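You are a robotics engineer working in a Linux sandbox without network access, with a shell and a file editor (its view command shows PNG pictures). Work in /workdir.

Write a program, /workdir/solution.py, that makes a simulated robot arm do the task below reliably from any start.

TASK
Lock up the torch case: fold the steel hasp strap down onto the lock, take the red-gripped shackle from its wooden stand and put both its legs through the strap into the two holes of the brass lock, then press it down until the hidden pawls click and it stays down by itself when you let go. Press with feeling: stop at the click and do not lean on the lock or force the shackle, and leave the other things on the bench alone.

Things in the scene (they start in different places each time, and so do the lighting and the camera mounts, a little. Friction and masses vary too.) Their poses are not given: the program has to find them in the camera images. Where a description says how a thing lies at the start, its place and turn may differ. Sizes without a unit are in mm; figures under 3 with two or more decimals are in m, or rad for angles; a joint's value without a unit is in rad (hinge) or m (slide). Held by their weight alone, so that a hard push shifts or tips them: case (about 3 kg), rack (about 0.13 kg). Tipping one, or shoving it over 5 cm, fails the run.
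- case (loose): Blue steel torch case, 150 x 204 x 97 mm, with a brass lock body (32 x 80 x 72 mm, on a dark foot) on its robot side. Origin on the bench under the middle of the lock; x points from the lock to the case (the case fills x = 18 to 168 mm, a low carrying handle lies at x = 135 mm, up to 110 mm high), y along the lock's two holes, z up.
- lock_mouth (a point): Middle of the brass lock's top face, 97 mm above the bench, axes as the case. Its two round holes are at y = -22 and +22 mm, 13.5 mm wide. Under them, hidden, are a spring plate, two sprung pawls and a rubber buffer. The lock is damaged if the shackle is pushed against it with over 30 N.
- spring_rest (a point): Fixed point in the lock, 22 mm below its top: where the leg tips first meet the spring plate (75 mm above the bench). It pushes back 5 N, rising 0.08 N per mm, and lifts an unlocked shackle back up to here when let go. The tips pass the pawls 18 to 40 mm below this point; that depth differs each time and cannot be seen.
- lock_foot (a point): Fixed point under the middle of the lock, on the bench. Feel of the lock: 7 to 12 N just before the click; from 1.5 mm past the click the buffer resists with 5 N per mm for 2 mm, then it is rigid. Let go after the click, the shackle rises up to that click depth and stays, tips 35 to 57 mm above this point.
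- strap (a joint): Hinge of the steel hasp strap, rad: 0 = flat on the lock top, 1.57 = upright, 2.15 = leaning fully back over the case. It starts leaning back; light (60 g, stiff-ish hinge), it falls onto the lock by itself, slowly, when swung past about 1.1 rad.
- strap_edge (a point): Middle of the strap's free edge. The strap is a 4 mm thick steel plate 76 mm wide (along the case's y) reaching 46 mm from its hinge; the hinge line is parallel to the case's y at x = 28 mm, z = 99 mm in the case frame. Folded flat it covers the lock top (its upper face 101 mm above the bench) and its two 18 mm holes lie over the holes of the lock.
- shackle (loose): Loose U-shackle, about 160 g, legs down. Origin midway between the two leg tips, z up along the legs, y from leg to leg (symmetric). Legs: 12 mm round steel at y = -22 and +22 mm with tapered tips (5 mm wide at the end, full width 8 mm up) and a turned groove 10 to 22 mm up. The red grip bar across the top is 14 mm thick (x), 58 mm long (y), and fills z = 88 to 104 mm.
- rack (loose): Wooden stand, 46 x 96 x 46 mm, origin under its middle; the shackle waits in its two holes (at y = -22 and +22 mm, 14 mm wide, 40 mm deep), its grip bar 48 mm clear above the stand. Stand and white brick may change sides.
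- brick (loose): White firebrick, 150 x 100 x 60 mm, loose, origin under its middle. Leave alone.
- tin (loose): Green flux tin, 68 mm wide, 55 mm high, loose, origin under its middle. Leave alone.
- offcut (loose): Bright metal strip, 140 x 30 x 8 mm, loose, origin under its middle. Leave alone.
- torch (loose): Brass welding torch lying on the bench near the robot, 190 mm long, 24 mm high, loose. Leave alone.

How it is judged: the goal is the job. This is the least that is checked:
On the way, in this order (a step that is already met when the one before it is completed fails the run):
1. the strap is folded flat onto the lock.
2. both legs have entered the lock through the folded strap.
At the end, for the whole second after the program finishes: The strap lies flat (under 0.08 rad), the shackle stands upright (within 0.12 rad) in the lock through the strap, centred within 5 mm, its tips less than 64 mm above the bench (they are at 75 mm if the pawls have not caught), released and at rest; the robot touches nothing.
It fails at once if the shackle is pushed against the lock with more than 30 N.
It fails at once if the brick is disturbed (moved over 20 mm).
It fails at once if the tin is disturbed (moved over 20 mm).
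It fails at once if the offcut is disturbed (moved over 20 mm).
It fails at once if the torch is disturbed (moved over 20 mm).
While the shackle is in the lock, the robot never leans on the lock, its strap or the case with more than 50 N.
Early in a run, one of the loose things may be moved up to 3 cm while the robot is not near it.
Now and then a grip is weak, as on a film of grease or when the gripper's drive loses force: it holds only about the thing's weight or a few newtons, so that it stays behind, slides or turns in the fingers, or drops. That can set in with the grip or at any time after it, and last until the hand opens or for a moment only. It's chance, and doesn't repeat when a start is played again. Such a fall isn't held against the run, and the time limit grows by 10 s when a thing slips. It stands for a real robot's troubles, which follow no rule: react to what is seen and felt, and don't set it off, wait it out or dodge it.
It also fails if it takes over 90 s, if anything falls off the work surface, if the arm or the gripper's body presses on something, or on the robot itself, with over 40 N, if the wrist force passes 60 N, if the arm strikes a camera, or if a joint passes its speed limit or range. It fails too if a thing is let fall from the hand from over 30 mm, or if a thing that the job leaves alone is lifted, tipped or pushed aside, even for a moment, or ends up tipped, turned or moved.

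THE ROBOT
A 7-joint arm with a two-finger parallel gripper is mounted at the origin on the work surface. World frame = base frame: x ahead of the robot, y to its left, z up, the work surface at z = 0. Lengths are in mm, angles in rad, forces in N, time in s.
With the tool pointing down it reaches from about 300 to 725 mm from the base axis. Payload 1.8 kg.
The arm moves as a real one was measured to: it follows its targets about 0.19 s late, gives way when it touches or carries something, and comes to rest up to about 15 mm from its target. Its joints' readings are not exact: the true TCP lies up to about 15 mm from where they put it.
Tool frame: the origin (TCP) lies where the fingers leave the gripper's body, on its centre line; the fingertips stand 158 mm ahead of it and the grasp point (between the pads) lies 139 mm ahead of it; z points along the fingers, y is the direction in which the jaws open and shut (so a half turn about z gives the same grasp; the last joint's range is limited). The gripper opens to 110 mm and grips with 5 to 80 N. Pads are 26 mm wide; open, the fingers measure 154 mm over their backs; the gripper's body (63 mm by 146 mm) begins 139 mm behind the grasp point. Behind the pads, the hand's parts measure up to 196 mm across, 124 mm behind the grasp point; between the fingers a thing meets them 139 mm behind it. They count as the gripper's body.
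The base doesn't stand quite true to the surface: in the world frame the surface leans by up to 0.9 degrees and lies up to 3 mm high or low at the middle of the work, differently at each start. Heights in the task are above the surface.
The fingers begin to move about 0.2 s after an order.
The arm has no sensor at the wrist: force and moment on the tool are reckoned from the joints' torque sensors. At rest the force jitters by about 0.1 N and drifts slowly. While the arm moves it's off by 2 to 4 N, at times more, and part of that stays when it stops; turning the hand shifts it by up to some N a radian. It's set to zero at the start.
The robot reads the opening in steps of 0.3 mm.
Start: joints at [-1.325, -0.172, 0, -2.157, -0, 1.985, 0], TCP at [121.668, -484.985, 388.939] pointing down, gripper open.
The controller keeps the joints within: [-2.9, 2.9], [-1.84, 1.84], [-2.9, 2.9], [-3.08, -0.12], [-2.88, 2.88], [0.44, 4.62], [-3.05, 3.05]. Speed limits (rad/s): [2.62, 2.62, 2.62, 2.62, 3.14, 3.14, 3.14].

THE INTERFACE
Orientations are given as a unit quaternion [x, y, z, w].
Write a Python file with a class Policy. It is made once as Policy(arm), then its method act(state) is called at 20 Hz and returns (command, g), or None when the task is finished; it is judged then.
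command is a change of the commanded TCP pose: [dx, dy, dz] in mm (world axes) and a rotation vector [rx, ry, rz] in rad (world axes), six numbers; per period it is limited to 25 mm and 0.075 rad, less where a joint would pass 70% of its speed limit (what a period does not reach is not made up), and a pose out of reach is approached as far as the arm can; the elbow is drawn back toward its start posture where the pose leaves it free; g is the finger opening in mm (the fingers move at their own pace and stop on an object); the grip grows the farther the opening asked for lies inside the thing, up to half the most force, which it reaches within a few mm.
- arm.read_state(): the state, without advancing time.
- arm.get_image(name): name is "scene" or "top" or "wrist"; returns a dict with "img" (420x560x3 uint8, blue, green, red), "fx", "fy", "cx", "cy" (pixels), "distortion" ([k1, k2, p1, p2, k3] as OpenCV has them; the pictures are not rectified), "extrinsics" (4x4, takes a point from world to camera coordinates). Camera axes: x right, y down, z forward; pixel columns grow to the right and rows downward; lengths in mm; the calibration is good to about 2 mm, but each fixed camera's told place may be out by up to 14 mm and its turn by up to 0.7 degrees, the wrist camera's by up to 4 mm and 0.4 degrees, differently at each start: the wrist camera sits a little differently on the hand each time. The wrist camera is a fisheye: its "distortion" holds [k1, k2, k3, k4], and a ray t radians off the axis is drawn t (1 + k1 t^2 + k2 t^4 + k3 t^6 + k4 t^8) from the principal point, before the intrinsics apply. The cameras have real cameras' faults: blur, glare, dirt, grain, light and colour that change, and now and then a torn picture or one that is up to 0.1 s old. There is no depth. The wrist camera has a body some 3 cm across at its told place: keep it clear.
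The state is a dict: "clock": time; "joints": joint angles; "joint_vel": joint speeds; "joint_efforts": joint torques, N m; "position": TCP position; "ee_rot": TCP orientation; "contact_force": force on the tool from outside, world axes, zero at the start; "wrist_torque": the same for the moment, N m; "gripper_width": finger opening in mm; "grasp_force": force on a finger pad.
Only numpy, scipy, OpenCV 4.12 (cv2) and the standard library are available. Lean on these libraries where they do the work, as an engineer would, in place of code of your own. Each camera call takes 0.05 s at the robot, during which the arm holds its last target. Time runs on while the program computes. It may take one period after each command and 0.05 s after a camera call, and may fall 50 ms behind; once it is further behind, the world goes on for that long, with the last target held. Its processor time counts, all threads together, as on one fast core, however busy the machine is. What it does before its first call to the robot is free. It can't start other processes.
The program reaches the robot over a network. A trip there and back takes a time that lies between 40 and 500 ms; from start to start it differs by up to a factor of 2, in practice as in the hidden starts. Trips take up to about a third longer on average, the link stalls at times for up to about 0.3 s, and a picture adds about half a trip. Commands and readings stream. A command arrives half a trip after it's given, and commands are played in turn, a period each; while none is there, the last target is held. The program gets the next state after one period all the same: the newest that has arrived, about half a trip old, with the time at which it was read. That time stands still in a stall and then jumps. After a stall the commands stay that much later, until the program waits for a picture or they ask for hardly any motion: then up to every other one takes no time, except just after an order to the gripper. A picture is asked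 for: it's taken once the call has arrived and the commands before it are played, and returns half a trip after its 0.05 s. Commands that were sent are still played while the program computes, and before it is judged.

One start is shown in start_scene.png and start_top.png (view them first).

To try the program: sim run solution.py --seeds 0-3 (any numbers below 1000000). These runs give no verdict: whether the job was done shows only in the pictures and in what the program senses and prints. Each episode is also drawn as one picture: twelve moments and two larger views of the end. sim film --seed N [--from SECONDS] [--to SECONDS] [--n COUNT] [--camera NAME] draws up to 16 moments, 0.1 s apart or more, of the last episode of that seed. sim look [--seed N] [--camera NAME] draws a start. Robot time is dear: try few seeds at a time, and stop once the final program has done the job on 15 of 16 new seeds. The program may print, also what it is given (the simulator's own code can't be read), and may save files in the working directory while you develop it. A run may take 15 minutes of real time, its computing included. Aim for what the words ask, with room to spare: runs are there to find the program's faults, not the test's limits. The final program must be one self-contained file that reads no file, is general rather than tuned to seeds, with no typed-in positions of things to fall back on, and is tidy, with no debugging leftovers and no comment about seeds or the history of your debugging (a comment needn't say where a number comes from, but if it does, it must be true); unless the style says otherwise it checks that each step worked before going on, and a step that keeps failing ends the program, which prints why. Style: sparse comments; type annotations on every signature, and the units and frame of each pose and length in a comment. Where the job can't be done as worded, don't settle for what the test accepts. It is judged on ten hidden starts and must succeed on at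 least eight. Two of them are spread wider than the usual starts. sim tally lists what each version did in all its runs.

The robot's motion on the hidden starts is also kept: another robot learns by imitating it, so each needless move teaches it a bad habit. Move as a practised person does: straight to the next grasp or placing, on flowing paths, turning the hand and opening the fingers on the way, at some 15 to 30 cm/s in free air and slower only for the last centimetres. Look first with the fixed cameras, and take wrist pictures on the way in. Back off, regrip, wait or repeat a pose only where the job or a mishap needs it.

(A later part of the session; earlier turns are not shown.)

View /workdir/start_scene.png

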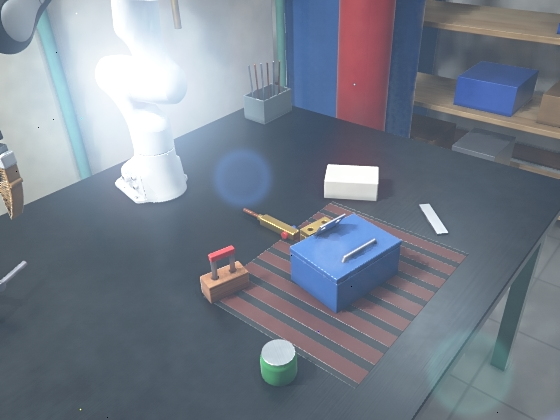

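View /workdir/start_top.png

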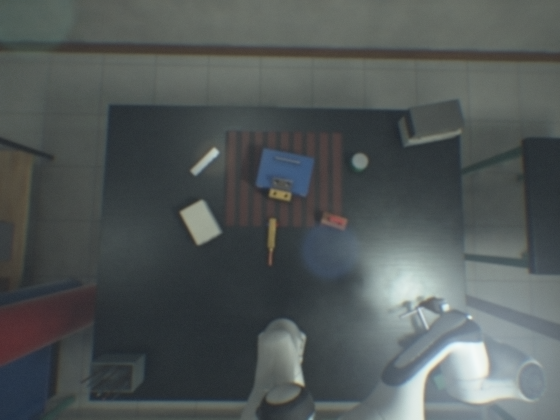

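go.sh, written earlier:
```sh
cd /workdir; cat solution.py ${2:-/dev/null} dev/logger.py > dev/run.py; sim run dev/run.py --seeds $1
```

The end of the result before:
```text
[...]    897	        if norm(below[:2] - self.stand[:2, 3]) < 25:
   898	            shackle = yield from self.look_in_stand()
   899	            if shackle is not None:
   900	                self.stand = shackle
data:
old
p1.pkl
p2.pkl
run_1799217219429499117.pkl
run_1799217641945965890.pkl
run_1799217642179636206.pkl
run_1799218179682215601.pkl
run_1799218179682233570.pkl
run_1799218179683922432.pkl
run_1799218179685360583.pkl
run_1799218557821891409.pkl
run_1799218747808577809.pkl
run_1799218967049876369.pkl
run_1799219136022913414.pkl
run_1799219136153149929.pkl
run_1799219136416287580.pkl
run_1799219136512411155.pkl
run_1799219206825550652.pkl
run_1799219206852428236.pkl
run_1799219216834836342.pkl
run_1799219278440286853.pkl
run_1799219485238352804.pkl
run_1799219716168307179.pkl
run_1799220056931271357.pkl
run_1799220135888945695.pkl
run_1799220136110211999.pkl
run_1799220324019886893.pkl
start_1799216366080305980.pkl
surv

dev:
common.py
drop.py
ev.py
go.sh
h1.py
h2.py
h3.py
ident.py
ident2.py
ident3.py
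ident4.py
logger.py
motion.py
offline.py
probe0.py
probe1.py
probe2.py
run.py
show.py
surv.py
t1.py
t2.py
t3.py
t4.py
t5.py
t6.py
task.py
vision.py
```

```bash
cd /workdir && cat -n solution.py | sed -n 893,1000p; cat dev/go.sh dev/h2.py dev/h1.py dev/logger.py dev/t1.py dev/ev.py; sim tally
```

```text
   893	    def retrieve(self) -> Steps:
   894	        """Find the shackle after it has left the hand, and bring it into the lock."""
   895	        hand = self.hand
   896	        below = apply(self.released, (0, 0, FINGERTIP))
   897	        if norm(below[:2] - self.stand[:2, 3]) < 25:
   898	            shackle = yield from self.look_in_stand()
   899	            if shackle is not None:
   900	                self.stand = shackle
   901	                yield from self.take_from_stand()
   902	                return
   903	        facing_out = pose((*below[:2], self.case[2, 3]), (0, 0, np.arctan2(below[1], below[0])))
   904	        for back in (60, 170):
   905	            overview = fingertips_at(facing_out, (-min(back, norm(below[:2]) - 330), 0, 260))
   906	            yield from self.rise_and_go(overview, 200)
   907	            place = find_fallen(hand.mask(hand.look()[0]), self.case, below, 220, np.linspace(-np.pi, np.pi, 40))
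   908	            if place is not None:
   909	                yield from self.pick_up(place)
   910	                yield from self.swing_upright()
   911	                return
   912	        raise Failure("the fallen shackle cannot be found")
   913	
   914	    def pick_up(self, place: Array) -> Steps:
   915	        """Lift the lying shackle by its bar, with its legs toward the wrist camera."""
   916	        hand = self.hand
   917	        bearing = np.arctan2(place[1, 3], place[0, 3])
   918	        turn = np.clip((yaw_of(place) - bearing + np.pi) % (2 * np.pi) - np.pi, -2.97, 2.97)  # the wrist's range
   919	        heading = pose(rotvec=(0, 0, bearing + turn))
   920	        above = fingertips_at(pose((*place[:2, 3], self.case[2, 3])) @ heading, (0, 0, 170))
   921	        yield from hand.move([(above, 250)], (0, 1))
   922	        place = find_fallen(hand.mask(hand.look()[0]), self.case, place[:3, 3], 45,
   923	                            yaw_of(place) + np.linspace(-0.3, 0.3, 7))
   924	        if place is None:
   925	            raise Failure("the fallen shackle does not show from close by")
   926	        hand.opening = 76.0
   927	        spot = place if abs(turn) < 2.85 else pose(place[:3, 3]) @ heading
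   928	        yield from hand.follow(plan_path(hand.goal, [(fingertips_at(spot, (0, 0, 65)), 150),
   929	                                                     (fingertips_at(spot, (0, 0, 25)), 18)], end_speed=18))
   930	        unloaded = deque([hand.upward_force], maxlen=6)
   931	        for _ in range(70):
   932	            height = apply(inv(spot) @ hand.tcp, (0, 0, FINGERTIP))[2]
   933	            if height > 22:
   934	                unloaded.append(hand.upward_force)
   935	            if hand.upward_force - np.median(unloaded) > 3.5:
   936	                break
   937	            if height < -7:  # The fingers have passed beside what the shackle lies on.
   938	                height = 0.0
   939	                break
   940	            yield from self.lower(18, free=height > 12)
   941	        print('  touch', height)  # DBG
   942	        if height > 16:
   943	            raise Failure("the fingers cannot get down to the fallen shackle")
   944	        yield from hand.follow([fingertips_at(spot, (0, 0, height + 1))] * 6, free=False)
   945	        yield from self.grip(place @ pose((0, 0, height)) @ LYING)
   946	        lifted = pose((*place[:2, 3], self.case[2, 3]), (0, 0, bearing + 0.7 * turn))
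   947	        yield from hand.follow(plan_path(hand.goal, [(fingertips_at(lifted, (0, 0, 215)), 180)], (0.6, 1)))
   948	
   949	    def swing_upright(self) -> Steps:
   950	        """Turn the shackle between the pads by pushing its legs against the front of the lock; then insert it."""
   951	        hand = self.hand
   952	        yield from hand.move([(fingertips_at(self.case, (-110, 0, 215)), 250)], (0, 1))
   953	        self.sight_case(48, folded=True)
   954	        bar = apply(self.held, BAR_MIDDLE)
   955	
   956	        def bar_at(x: float, z: float, lean: float = 0.0) -> Array:
   957	            """TCP pose with the bar at x, z (case frame, mm)."""
   958	            return fingertips_at(self.case, (x, 0, z), lean) @ pose((0, 0, FINGERTIP) - bar)
   959	
   960	        def move_bar(route: Sequence[tuple[Array, float]], turn_span: tuple[float, float]) -> Steps:
   961	            path = plan_path(hand.goal @ pose(bar), [(tcp @ pose(bar), speed) for tcp, speed in route], turn_span)
   962	            yield from hand.follow([frame @ pose(-bar) for frame in path], free=False)
   963	
   964	        axis = STRAP_FRONT - 6  # x of legs that stand upright against the strap's edge
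   965	        yield from move_bar([(bar_at(-135, 150), 150), (bar_at(-110, 120, -0.6), 90)], (0, 0.8))
   966	        yield from move_bar([(bar_at(-85, 120), 50), (bar_at(-55, 160), 55), (bar_at(axis - 2, 167), 35)], (0.35, 0.95))
   967	        for x in np.arange(axis - 2, axis + 25, 0.5):
   968	            if apply(inv(self.case) @ hand.tcp, bar)[0] > axis - 4:
   969	                break
   970	            yield from hand.follow([bar_at(x, 167)], free=False)
   971	        yield from hand.follow([hand.goal] * 14, free=False)
   972	        self.hold_at(bar, apply(inv(hand.tcp) @ self.case, (axis, 0, STRAP_TOP - 2)) - bar)
   973	        print('  swung', apply(inv(self.case) @ hand.tcp, bar), x, self.held[0, 2], hand.state['contact_force'])  # DBG
   974	        yield from self.insert([(bar_at(axis - 25, 180), 100), (bar_at(axis - 25, 250), 150)], 0.04)
cd /workdir; cat solution.py ${2:-/dev/null} dev/logger.py > dev/run.py; sim run dev/run.py --seeds $1


_fa=fingertips_at;_n=[0]
def fingertips_at(frame,point,lean=0.0):
    if point[2] in (123,124):
        _n[0]+=1
        if _n[0]<=3: point=(point[0],point[1],175)
    return _fa(frame,point,lean)
_ss=Policy.sight_shackle_and_lock;_m=[0]
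def _s(self,spread):
    _ss(self,spread);_m[0]+=1
    if _m[0]==1: self.case=self.case@pose((7,2,0))
Policy.sight_shackle_and_lock=_s


def HOOK(s,st,r):
    p=s.p
    if p.hand.opening==GRIPPING and not hasattr(s,'n') and p.held[2,3]>100 and DROP(p.tips()): s.n=0
    if hasattr(s,'n'):
        s.n+=1
        if s.n<4: return r[0],60.0
    return r
DROP=lambda t: t[2]>120 and abs(t[1])<230


import pickle as _pk, time as _tm
np.set_printoptions(precision=3,suppress=True,linewidth=200)
_P=Policy
class _Arm:
    def __init__(s,a,o): s.a=a;s.o=o
    def read_state(s): return s.a.read_state()
    def get_image(s,n):
        d=s.a.get_image(n); s.o.pics.append(dict(d,name=n,st=s.a.read_state(),i=len(s.o.log))); return d
class Policy:
    def __init__(s,arm):
        s.log=[];s.pics=[];s.p=_P(_Arm(arm,s));s.id=_tm.time_ns()
    def act(s,st):
        r=None
        try:
            r=s.p.act(st)
            h=s.p.hand
            s.log.append(dict(st=st,goal=h.goal,cmd=h.commanded,g=h.opening,trim=h.trim.copy(),case=getattr(s.p,'case',None),held=getattr(s.p,'held',None)))
            if r is not None and 'HOOK' in globals(): r=HOOK(s,st,r)
            return r
        finally:
            if r is None:
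                print('log',s.id); _pk.dump((s.log,s.pics,getattr(s.p,'dbg',None)),open(f'data/run_{s.id}.pkl','wb'))
exec(open('dev/common.py').read())
exec(open('solution.py').read())
import glob
def tool(st):
    T=np.eye(4);T[:3,:3]=Rot.from_quat(st['ee_rot']).as_matrix();T[:3,3]=st['position'];return T
def draw(v,items,c,half=(110,90),k=4):
    x0,y0=int(c[0]-half[0]),int(c[1]-half[1]);x0=min(max(x0,0),560-2*half[0]);y0=min(max(y0,0),420-2*half[1])
    im=(v.image*(0.75+0.25*v.clear[...,None])).astype(np.uint8)[y0:y0+2*half[1],x0:x0+2*half[0]]
    im=cv2.resize(im,None,fx=k,fy=k,interpolation=cv2.INTER_CUBIC)
    for T,ch,col in items:
        for p in v.project(apply(T,ch.mean(1))): cv2.circle(im,tuple(((p-(x0,y0)+.5)*k-.5).round().astype(int).tolist()),1,col,-1)
    return im
if __name__=='__main__':
  d=pickle.load(open(glob.glob('data/start*')[0],'rb'))
  vs=[View(d[n],False) for n in ('top','scene')]
  t=time.process_time();case,s=search(vs,CASE_FACES,np.array([550,0,0.]),(200,300),np.arange(-.8,.81,.1),5);print(case[:3,3],yaw_of(case),s,time.process_time()-t)
  t=time.process_time();sh,s=search(vs,STAND_FACES,np.array([500,0,6.]),(250,450),np.arange(-1.5,1.6,.157),4);print(sh[:3,3],yaw_of(sh),s,time.process_time()-t)
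  log,pics=pickle.load(open('data/p1.pkl','rb'));out=[]
  for i in (0,1,4,6,9):
    p=pics[i];v=View(p,True);T=np.linalg.inv(p['extrinsics'])@np.linalg.inv(np.linalg.inv(tool(d['st']))@np.linalg.inv(d['wrist']['extrinsics']))
    for h in finger_hulls(p['st']['gripper_width']): v.hide(apply(T,h))
    t=time.process_time()
    c,s=search([v],CASE_FACES,case[:3,3],(70,70),yaw_of(case)+np.arange(-.24,.25,.04),3)
    ol=[Outline(lid_edges())]+([Outline(hole_edges(6.75,97)),Outline(flat_strap_edges())] if i>2 else [])
    c,q=refine(v,ol,c,(10,10,10,.015,.015,.1));print(i,'case',c[:3,3],Rot.from_matrix(c[:3,:3]).as_euler('xyz'),s,q,time.process_time()-t)
    items=[(c,o.chords,(0,0,255)) for o in ol]
    if i>5:
      t=time.process_time()
      b,s=search([v],STAND_FACES,sh[:3,3],(70,70),yaw_of(sh)+np.arange(-.4,.41,.05),2)
      eye=apply(np.linalg.inv(b),v.eye)
      ol=[Outline(box_outline(BAR_LOW,BAR_HIGH,eye,3),redness),Outline(box_outline(STAND_LOW,STAND_HIGH,eye,5))]
      b,q=refine(v,ol,b,(10,10,10,.015,.015,.1),(5,3,2.5));print(i,'sh',b[:3,3],Rot.from_matrix(b[:3,:3]).as_euler('xyz'),s,q,time.process_time()-t)
      items+=[(b,o.chords,(0,120,0)) for o in ol]
    out.append(draw(v,items,(270,170)))
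  cv2.imwrite('/tmp/a.png',np.vstack([np.hstack(out[1:3]),np.hstack(out[3:5])]))
__name__='x';exec(open('dev/t1.py').read())
import io,contextlib,sys
class A:
    def __init__(s,st): s.st=st
    def read_state(s): return s.st
    def get_image(s,n): s.st=s.p['st'];return s.p
def load(fn):
    log,pics,dbg=pickle.load(open(fn,'rb'));w=[p for p in pics if p['name']=='wrist']
    assert len(w)<7 or fn[-10:-4] in('149929','352804')
    if fn[-10:-4]=='286853': del w[2]
    a=A(log[0]['st']);h=Hand(a);a.p=w[0];h.calibrate()
    def look(p): a.p=p;return h.look()
    case0,held0=dbg if dbg else (log[w[3]['i']+1]['case'],log[w[3]['i']+1]['held'])
    ig=next(i for i,l in enumerate(log) if l['st']['grasp_force']>15)
    z=np.array([(inv(case0)@tool(l['st'])@held0)[2,3] for l in log]);F=np.array([l['st']['contact_force'][2] for l in log])
    i0=next(i for i in range(w[3]['i'],len(log)) if z[i]<86);i1=next(i for i in range(i0,len(log)) if F[i]>min(F[i0:i+1])+2)
    return dict(log=log,w=w,h=h,look=look,case0=case0,held0=held0,Tg=tool(log[ig]['st']),Tin=tool(log[i0]['st']),Tsp=tool(log[i1-1]['st']),zend=z[i0:].min()-z[i1-1]+74.5+1.5)
def pipeline(r):
    h=r['h'];look=r['look'];w=r['w']
    c=r['case0'].copy();c[:3,:3]=pose(rotvec=(0,0,yaw_of(c)))[:3,:3];c[2,3]=0
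    c=find_case(h.mask(look(w[1])[0]),c,75,False)
    g=r['Tg']@r['held0'];g[2,3]=c[2,3]+6;g=leaning_like(g,c);vs=h.mask(look(w[2])[0])
    sh=find_in_stand(vs,g)
    held=inv(r['Tg'])@sh;bar=apply(held,BAR_MIDDLE)*(1,0,1);hg=pose(bar,(0,np.arctan2(-held[0,2],-held[2,2]),0))@pose(BAR_MIDDLE,(np.pi,0,0))
    v,tcp=look(w[3]);hh=inv(tcp)@find_in_hand(v,tcp@hg,SP);h.mask(v).hide(apply(tcp@hh,corners((-8,-30,88),(8,30,104))))
    for y in (-LEG_Y,LEG_Y): v.hide(apply(tcp@hh,corners((-8,y-8,0),(8,y+8,90))))
    c2=find_case(v,c,48,True)
    ve=h.mask(look(w[-1])[0]);c3=find_case(ve,c2,24,True);s=find_in_lock(ve,c3,True)[0]
    err=lambda H:np.r_[(inv(c2)@r['Tin']@H)[:2,3],(inv(c2)@r['Tsp']@H)[2,3]-75]
    ims=[]
    for vv,T in ((vs,sh),(v,tcp@hh),(ve,s if s is not None else c3@pose((0,0,50)))):
        e=vv.eye_in(T);vv.clear[:]=1;ims.append(draw(vv,[(T,np.r_[bar_edges(e) if 'bar_edges' in globals() else box_edges(BAR_MIDDLE,BAR_HALF,e,3),leg_edges(e),*[arc((0,y,22),6,np.linspace(-1,1,8)) for y in (-22,22)]],(0,255,0))],vv.project(apply(T,[(0,0,60)]))[0],(42,28),7))
    return np.r_[err(hg),err(hh),(inv(c3)@s)[2,3]-r['zend'] if s is not None else np.nan],np.hstack(ims)
SP=.03
if len(sys.argv)>1: exec(sys.argv[1])
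R=[];I=[]
for fn in sorted(glob.glob('data/run_*'))[1:]:
    buf=io.StringIO()
    try:
        with contextlib.redirect_stdout(buf): e,im=pipeline(load(fn))
    except Exception as ex: print(fn[-10:],'skip',repr(ex)[:50]);continue
    R.append(e);I.append(im);print(fn[-10:],e.round(1))
    if 'V' in globals(): print(buf.getvalue())
print('grasp-only xyz | hover xyz | final z\nmean',np.nanmean(R,0).round(2),'\nsd',np.nanstd(R,0).round(2))
for k in range(0,len(I),5): cv2.imwrite(f'/tmp/e{k//5}.png',np.vstack(I[k:k+5]))
versions 1-4: 4 runs
version 5, dev/run.py: 2 runs, on seeds 1-2; peak wrist force 17 N, highest fall 0 mm, largest shift of a thing to be left alone 1 mm
version 6, dev/run.py: 4 runs, on seeds 3-6; peak wrist force 13 N, highest fall 17 mm, largest shift of a thing to be left alone 4 mm
version 7, dev/run.py: 1 runs, on seeds 4; peak wrist force 10 N, highest fall 99 mm, largest shift of a thing to be left alone 2 mm
version 8, dev/run.py: 1 runs, on seeds 4; peak wrist force 14 N, highest fall 107 mm, largest shift of a thing to be left alone 2 mm
version 9, dev/run.py: 1 runs, on seeds 4; peak wrist force 10 N, highest fall 119 mm, largest shift of a thing to be left alone 2 mm
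version 10, dev/run.py: 8 runs, on seeds 7-14; peak wrist force 17 N, highest fall 0 mm, largest shift of a thing to be left alone 5 mm
version 11, dev/run.py: 1 runs, on seeds 7; peak wrist force 13 N, highest fall 0 mm, largest shift of a thing to be left alone 5 mm
version 12, dev/run.py: 1 runs, on seeds 7; peak wrist force 12 N, highest fall 0 mm, largest shift of a thing to be left alone 5 mm
version 13, dev/run.py: 20 runs, on seeds 100-119; peak wrist force 0 N, highest fall 0 mm, largest shift of a thing to be left alone 0 mm
version 14, dev/run.py: 1 runs, on seeds 15; peak wrist force 10 N, highest fall 0 mm, largest shift of a thing to be left alone 3 mm
version 15, dev/run.py: 2 runs, on seeds 16-17; peak wrist force 17 N, highest fall 106 mm, largest shift of a thing to be left alone 3 mm
version 16, dev/run.py: 1 runs, on seeds 18; peak wrist force 12 N, highest fall 28 mm, largest shift of a thing to be left alone 1 mm
The program as it stands hasn't run.
```

```bash
cd /workdir && cat > dev/t7.py <<'E'
__name__='x';exec(open('dev/t1.py').read())
for fn in sorted(glob.glob('data/run_*')):
    log,pics,dbg=pickle.load(open(fn,'rb'))
    print(fn,[p['name'][0] for p in pics],round(log[-1]['st']['clock'],1))
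rows=[]
for fn in sorted(glob.glob('data/run_*'))[-5:]:
    log,pics,dbg=pickle.load(open(fn,'rb'))
    w=[p for p in pics if p['name']=='wrist']
    rows.append(np.hstack([p['img'][40:300,130:430] for p in w[1:4]+w[-1:]]))
cv2.imwrite('/tmp/a.png',np.vstack(rows))
E
python3 dev/t7.py
```

View /tmp/a.png

```text
data/run_1799217219429499117.pkl ['t', 's', 'w', 'w', 'w', 'w', 'w', 'w', 'w'] 21.8
data/run_1799217641945965890.pkl ['t', 's', 'w', 'w', 'w', 'w', 'w', 'w'] 22.2
data/run_1799217642179636206.pkl ['t', 's', 'w', 'w', 'w', 'w', 'w', 'w'] 25.1
data/run_1799218179682215601.pkl ['w', 't', 's', 'w', 'w', 't', 'w', 'w'] 23.1
data/run_1799218179682233570.pkl ['w', 't', 's', 'w', 'w', 'w', 'w'] 22.1
data/run_1799218179683922432.pkl ['w', 't', 's', 'w', 'w', 'w', 'w'] 22.5
data/run_1799218179685360583.pkl ['w', 't', 's', 'w', 'w', 'w', 't', 's'] 14.1
data/run_1799218557821891409.pkl ['w', 't', 's', 'w', 'w', 'w', 'w', 'w', 'w', 'w'] 43.8
data/run_1799218747808577809.pkl ['w', 't', 's', 'w', 'w', 'w', 'w', 'w', 'w', 'w', 'w', 'w', 'w', 'w', 'w', 'w', 'w', 'w', 'w'] 70.6
data/run_1799218967049876369.pkl ['w', 't', 's', 'w', 'w', 'w', 'w', 'w', 'w', 'w'] 45.7
data/run_1799219136022913414.pkl ['w', 't', 's', 'w', 'w', 'w', 'w'] 21.2
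data/run_1799219136153149929.pkl ['w', 't', 's', 'w', 'w', 't', 'w', 'w', 'w', 'w', 'w'] 36.1
data/run_1799219136416287580.pkl ['w', 't', 's', 'w', 'w', 'w', 'w'] 22.2
data/run_1799219136512411155.pkl ['w', 't', 's', 'w', 'w', 'w', 'w'] 23.6
data/run_1799219206825550652.pkl ['w', 't', 's', 'w', 'w', 'w', 'w'] 21.9
data/run_1799219206852428236.pkl ['w', 't', 's', 'w', 'w', 'w', 'w'] 21.3
data/run_1799219216834836342.pkl ['w', 't', 's', 'w', 'w', 't', 'w', 'w'] 21.0
data/run_1799219278440286853.pkl ['w', 't', 's', 'w', 'w', 'w', 'w', 'w'] 23.0
data/run_1799219485238352804.pkl ['w', 't', 's', 'w', 'w', 't', 'w', 'w', 'w', 'w', 'w', 'w'] 68.8
data/run_1799219716168307179.pkl ['w', 't', 's', 'w', 'w', 't', 'w', 'w'] 28.3
data/run_1799220056931271357.pkl ['w', 't', 's', 'w', 'w', 'w', 'w', 'w'] 24.6
data/run_1799220135888945695.pkl ['w', 't', 's', 'w', 'w', 'w', 'w'] 19.9
data/run_1799220136110211999.pkl ['w', 't', 's', 'w', 'w', 'w', 'w', 'w', 'w', 'w', 'w', 'w', 'w'] 61.8
data/run_1799220324019886893.pkl ['w', 't', 's', 'w', 'w', 'w', 'w', 'w'] 24.1
```

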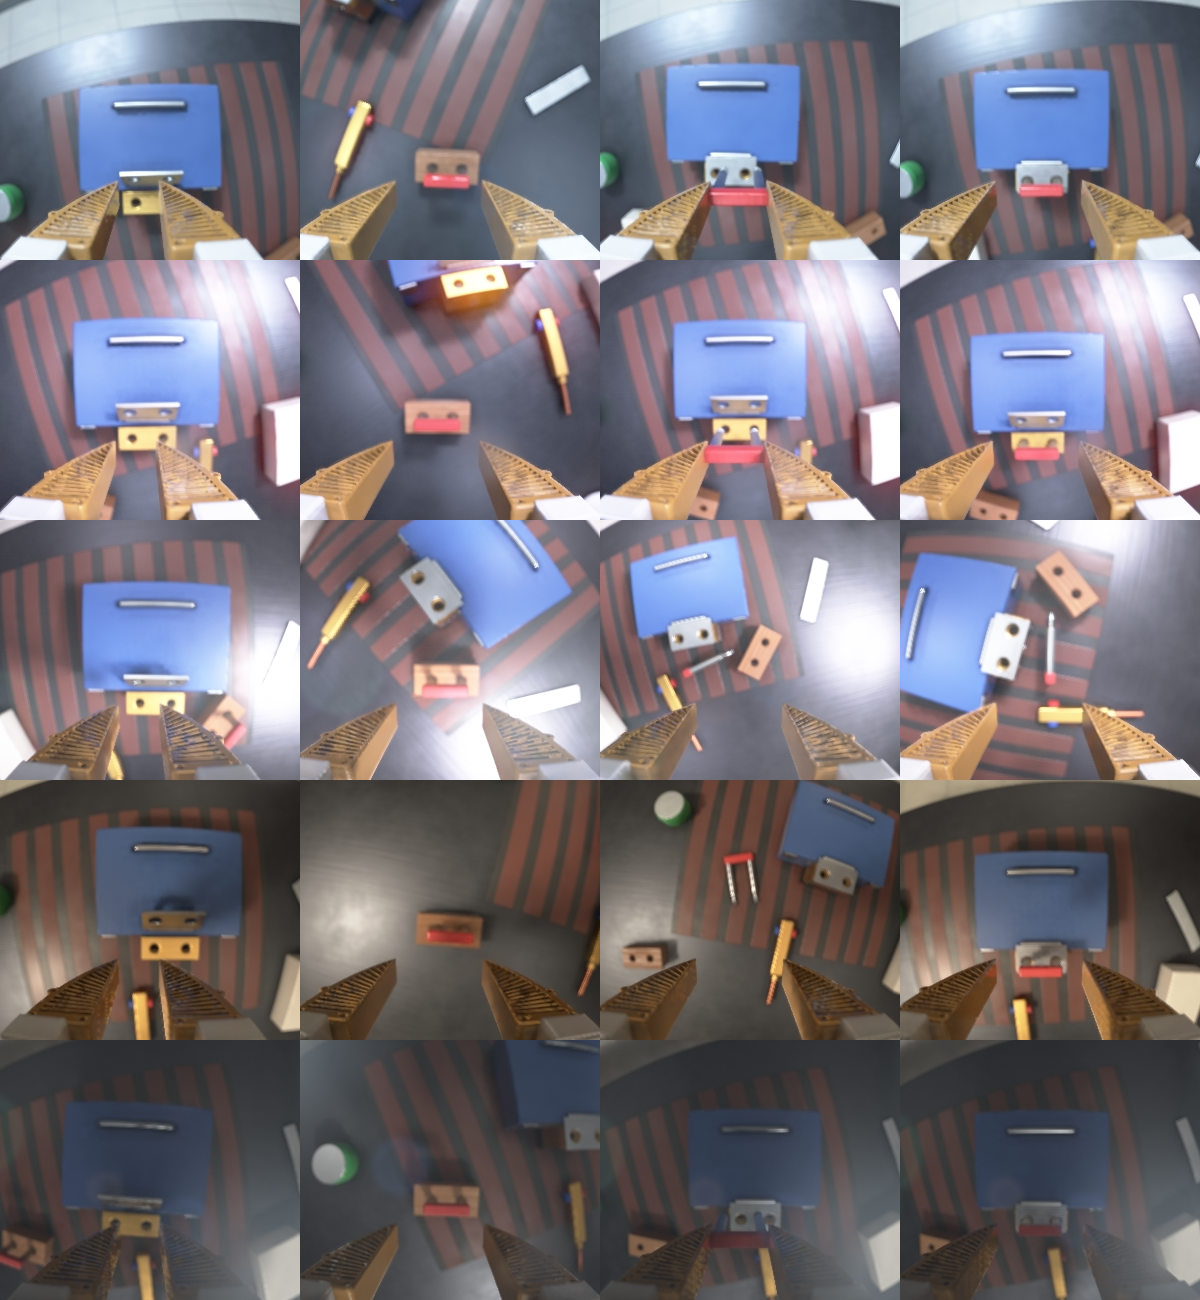

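```bash
cd /workdir && cat > dev/t8.py <<'E'
__name__='x';exec(open('dev/t1.py').read())
import io,contextlib
class A:
    def __init__(s,st): s.st=st
    def read_state(s): return s.st
    def get_image(s,n): s.st=s.p['st'];return s.p
def cues(view,case):
    case, score = search([view], CASE_FACES, case[:3, 3], (48, 48), yaw_of(case) + np.array([-0.05, 0, 0.05]), 3)
    spots = view.project(apply(case, list(product(range(-8, 9, 4), range(-8, 9, 4), [LID_TOP]))))
    if score<.5 or view.sees(spots).mean()<.7: return 'hidden %.2f'%score
    top = np.median(view.colours(spots[None, view.sees(spots)])[0], axis=0)
    grey = np.median(view.image[view.clear > 0], axis=0) + 1
    lean=view.project(apply(case,[(28+r*.547,y,99+r*.837) for r in range(24,45,4) for y in range(-32,33,4)]))
    lid=view.project(apply(case,[(x,y,97) for x in range(75,115,8) for y in range(-60,61,10)]))
    b=blueness(view.colours(lean[None]))[0];l=blueness(view.colours(lid[None]))[0]
    return 'top%s w%.2f blue %.2f/%.2f'%(top.astype(int),min(warmth(top), warmth(top / grey * grey.mean())),b.mean(),l.mean())
for fn in sorted(glob.glob('data/run_*'))[3:]:
    log,pics,dbg=pickle.load(open(fn,'rb'));w=[p for p in pics if p['name']=='wrist'];t=[p for p in pics if p['name']=='top']
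    a=A(log[0]['st']);h=Hand(a);a.p=w[0]
    with contextlib.redirect_stdout(io.StringIO()): h.calibrate()
    c=log[w[1]['i']+1]['case']
    if c is None: continue
    out=[]
    out.append('OPEN top '+cues(View(t[0],False),c))
    for k in (1,2): a.p=w[k];out.append(('OPEN w ' if k==1 else 'FLAT w ')+cues(h.mask(h.look()[0]),c))
    if len(t)>1: out.append('FLAT top '+cues(View(t[1],False),c))
    print(fn[-10:-4],' | '.join(out))
E
python3 dev/t8.py
```

```text
215601 OPEN top top[135 216 240] w1.00 blue 0.34/1.00 | OPEN w top[ 96 156 200] w1.00 blue 0.24/0.99 | FLAT w hidden 0.46 | FLAT top top[207 203 195] w0.00 blue 1.00/1.00
233570 OPEN top top[119 178 199] w1.00 blue 0.67/1.00 | OPEN w top[ 62 109 146] w1.00 blue 0.96/0.99 | FLAT w top[72 66 75] w0.00 blue 1.00/0.98
922432 OPEN top top[ 94 167 203] w1.00 blue 0.06/0.95 | OPEN w top[172 225 247] w0.77 blue 0.46/0.89 | FLAT w top[217 200 207] w0.00 blue 0.98/0.98
360583 OPEN top top[ 86 152 182] w1.00 blue 0.30/0.99 | OPEN w top[174 252 255] w0.93 blue 0.86/0.77 | FLAT w top[145 135 144] w0.00 blue 0.99/1.00 | FLAT top top[129 133 133] w0.00 blue 0.94/0.97
891409 OPEN top top[ 86 152 182] w1.00 blue 0.30/0.99 | OPEN w top[175 252 255] w0.93 blue 0.86/0.77 | FLAT w top[144 135 142] w0.00 blue 0.98/1.00
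577809 OPEN top top[ 86 152 182] w1.00 blue 0.30/0.99 | OPEN w top[170 251 255] w1.00 blue 0.87/0.79 | FLAT w top[145 137 145] w0.00 blue 0.99/1.00
876369 OPEN top top[ 86 152 182] w1.00 blue 0.30/0.99 | OPEN w top[174 252 255] w0.93 blue 0.86/0.77 | FLAT w top[144 134 141] w0.00 blue 0.98/1.00
913414 OPEN top top[ 46  84 103] w0.81 blue 0.21/0.97 | OPEN w top[188 252 255] w0.91 blue 0.58/0.89 | FLAT w top[255 255 255] w0.00 blue 0.77/0.86
149929 OPEN top top[156 245 252] w0.94 blue 0.16/0.67 | OPEN w top[120 184 206] w1.00 blue 0.67/1.00 | FLAT w hidden 0.41 | FLAT top top[228 238 236] w0.00 blue 0.76/0.76
287580 OPEN top top[125 206 239] w1.00 blue 0.16/1.00 | OPEN w hidden 1.67 | FLAT w top[213 204 208] w0.00 blue 0.88/0.91
411155 OPEN top top[142 227 247] w1.00 blue 0.49/0.94 | OPEN w top[149 221 247] w1.00 blue 0.95/0.92 | FLAT w top[154 138 134] w0.00 blue 0.99/1.00
550652 OPEN top top[220 250 252] w0.15 blue 0.15/0.67 | OPEN w top[222 255 255] w0.41 blue 0.55/0.94 | FLAT w top[238 240 237] w0.00 blue 0.97/0.77
428236 OPEN top top[130 214 248] w1.00 blue 0.49/0.97 | OPEN w top[ 58  97 125] w1.00 blue 1.00/0.99 | FLAT w top[62 60 59] w0.00 blue 0.95/1.00
836342 OPEN top top[ 93 153 184] w1.00 blue 0.37/0.97 | OPEN w hidden 1.35 | FLAT w hidden 0.55 | FLAT top top[142 152 145] w0.00 blue 0.93/0.89
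286853 OPEN top top[158 243 252] w0.99 blue 0.54/0.86 | OPEN w hidden 1.38 | FLAT w top[254 252 254] w0.00 blue 0.69/0.42
352804 OPEN top top[156 245 252] w0.94 blue 0.16/0.67 | OPEN w top[119 183 203] w1.00 blue 0.74/1.00 | FLAT w hidden 0.41 | FLAT top top[228 238 236] w0.00 blue 0.76/0.75
307179 OPEN top top[156 245 252] w0.94 blue 0.16/0.67 | OPEN w top[123 187 208] w1.00 blue 0.73/1.00 | FLAT w hidden 0.41 | FLAT top top[228 238 236] w0.00 blue 0.76/0.75
271357 OPEN top top[133 225 251] w1.00 blue 0.06/0.81 | OPEN w top[166 235 253] w0.98 blue 0.10/0.90 | FLAT w top[247 255 255] w0.10 blue 0.16/0.58
945695 OPEN top top[134 227 250] w1.00 blue 0.22/0.96 | OPEN w hidden 1.59 | FLAT w top[192 182 178] w0.00 blue 1.00/0.90
211999 OPEN top top[111 179 214] w1.00 blue 0.13/1.00 | OPEN w top[ 82 157 215] w1.00 blue 0.00/0.70 | FLAT w top[66 76 84] w0.00 blue 0.88/0.88
886893 OPEN top top[137 224 248] w1.00 blue 0.08/0.93 | OPEN w top[ 66 104 129] w0.99 blue 0.43/0.67 | FLAT w top[98 98 95] w0.00 blue 0.70/0.71
```

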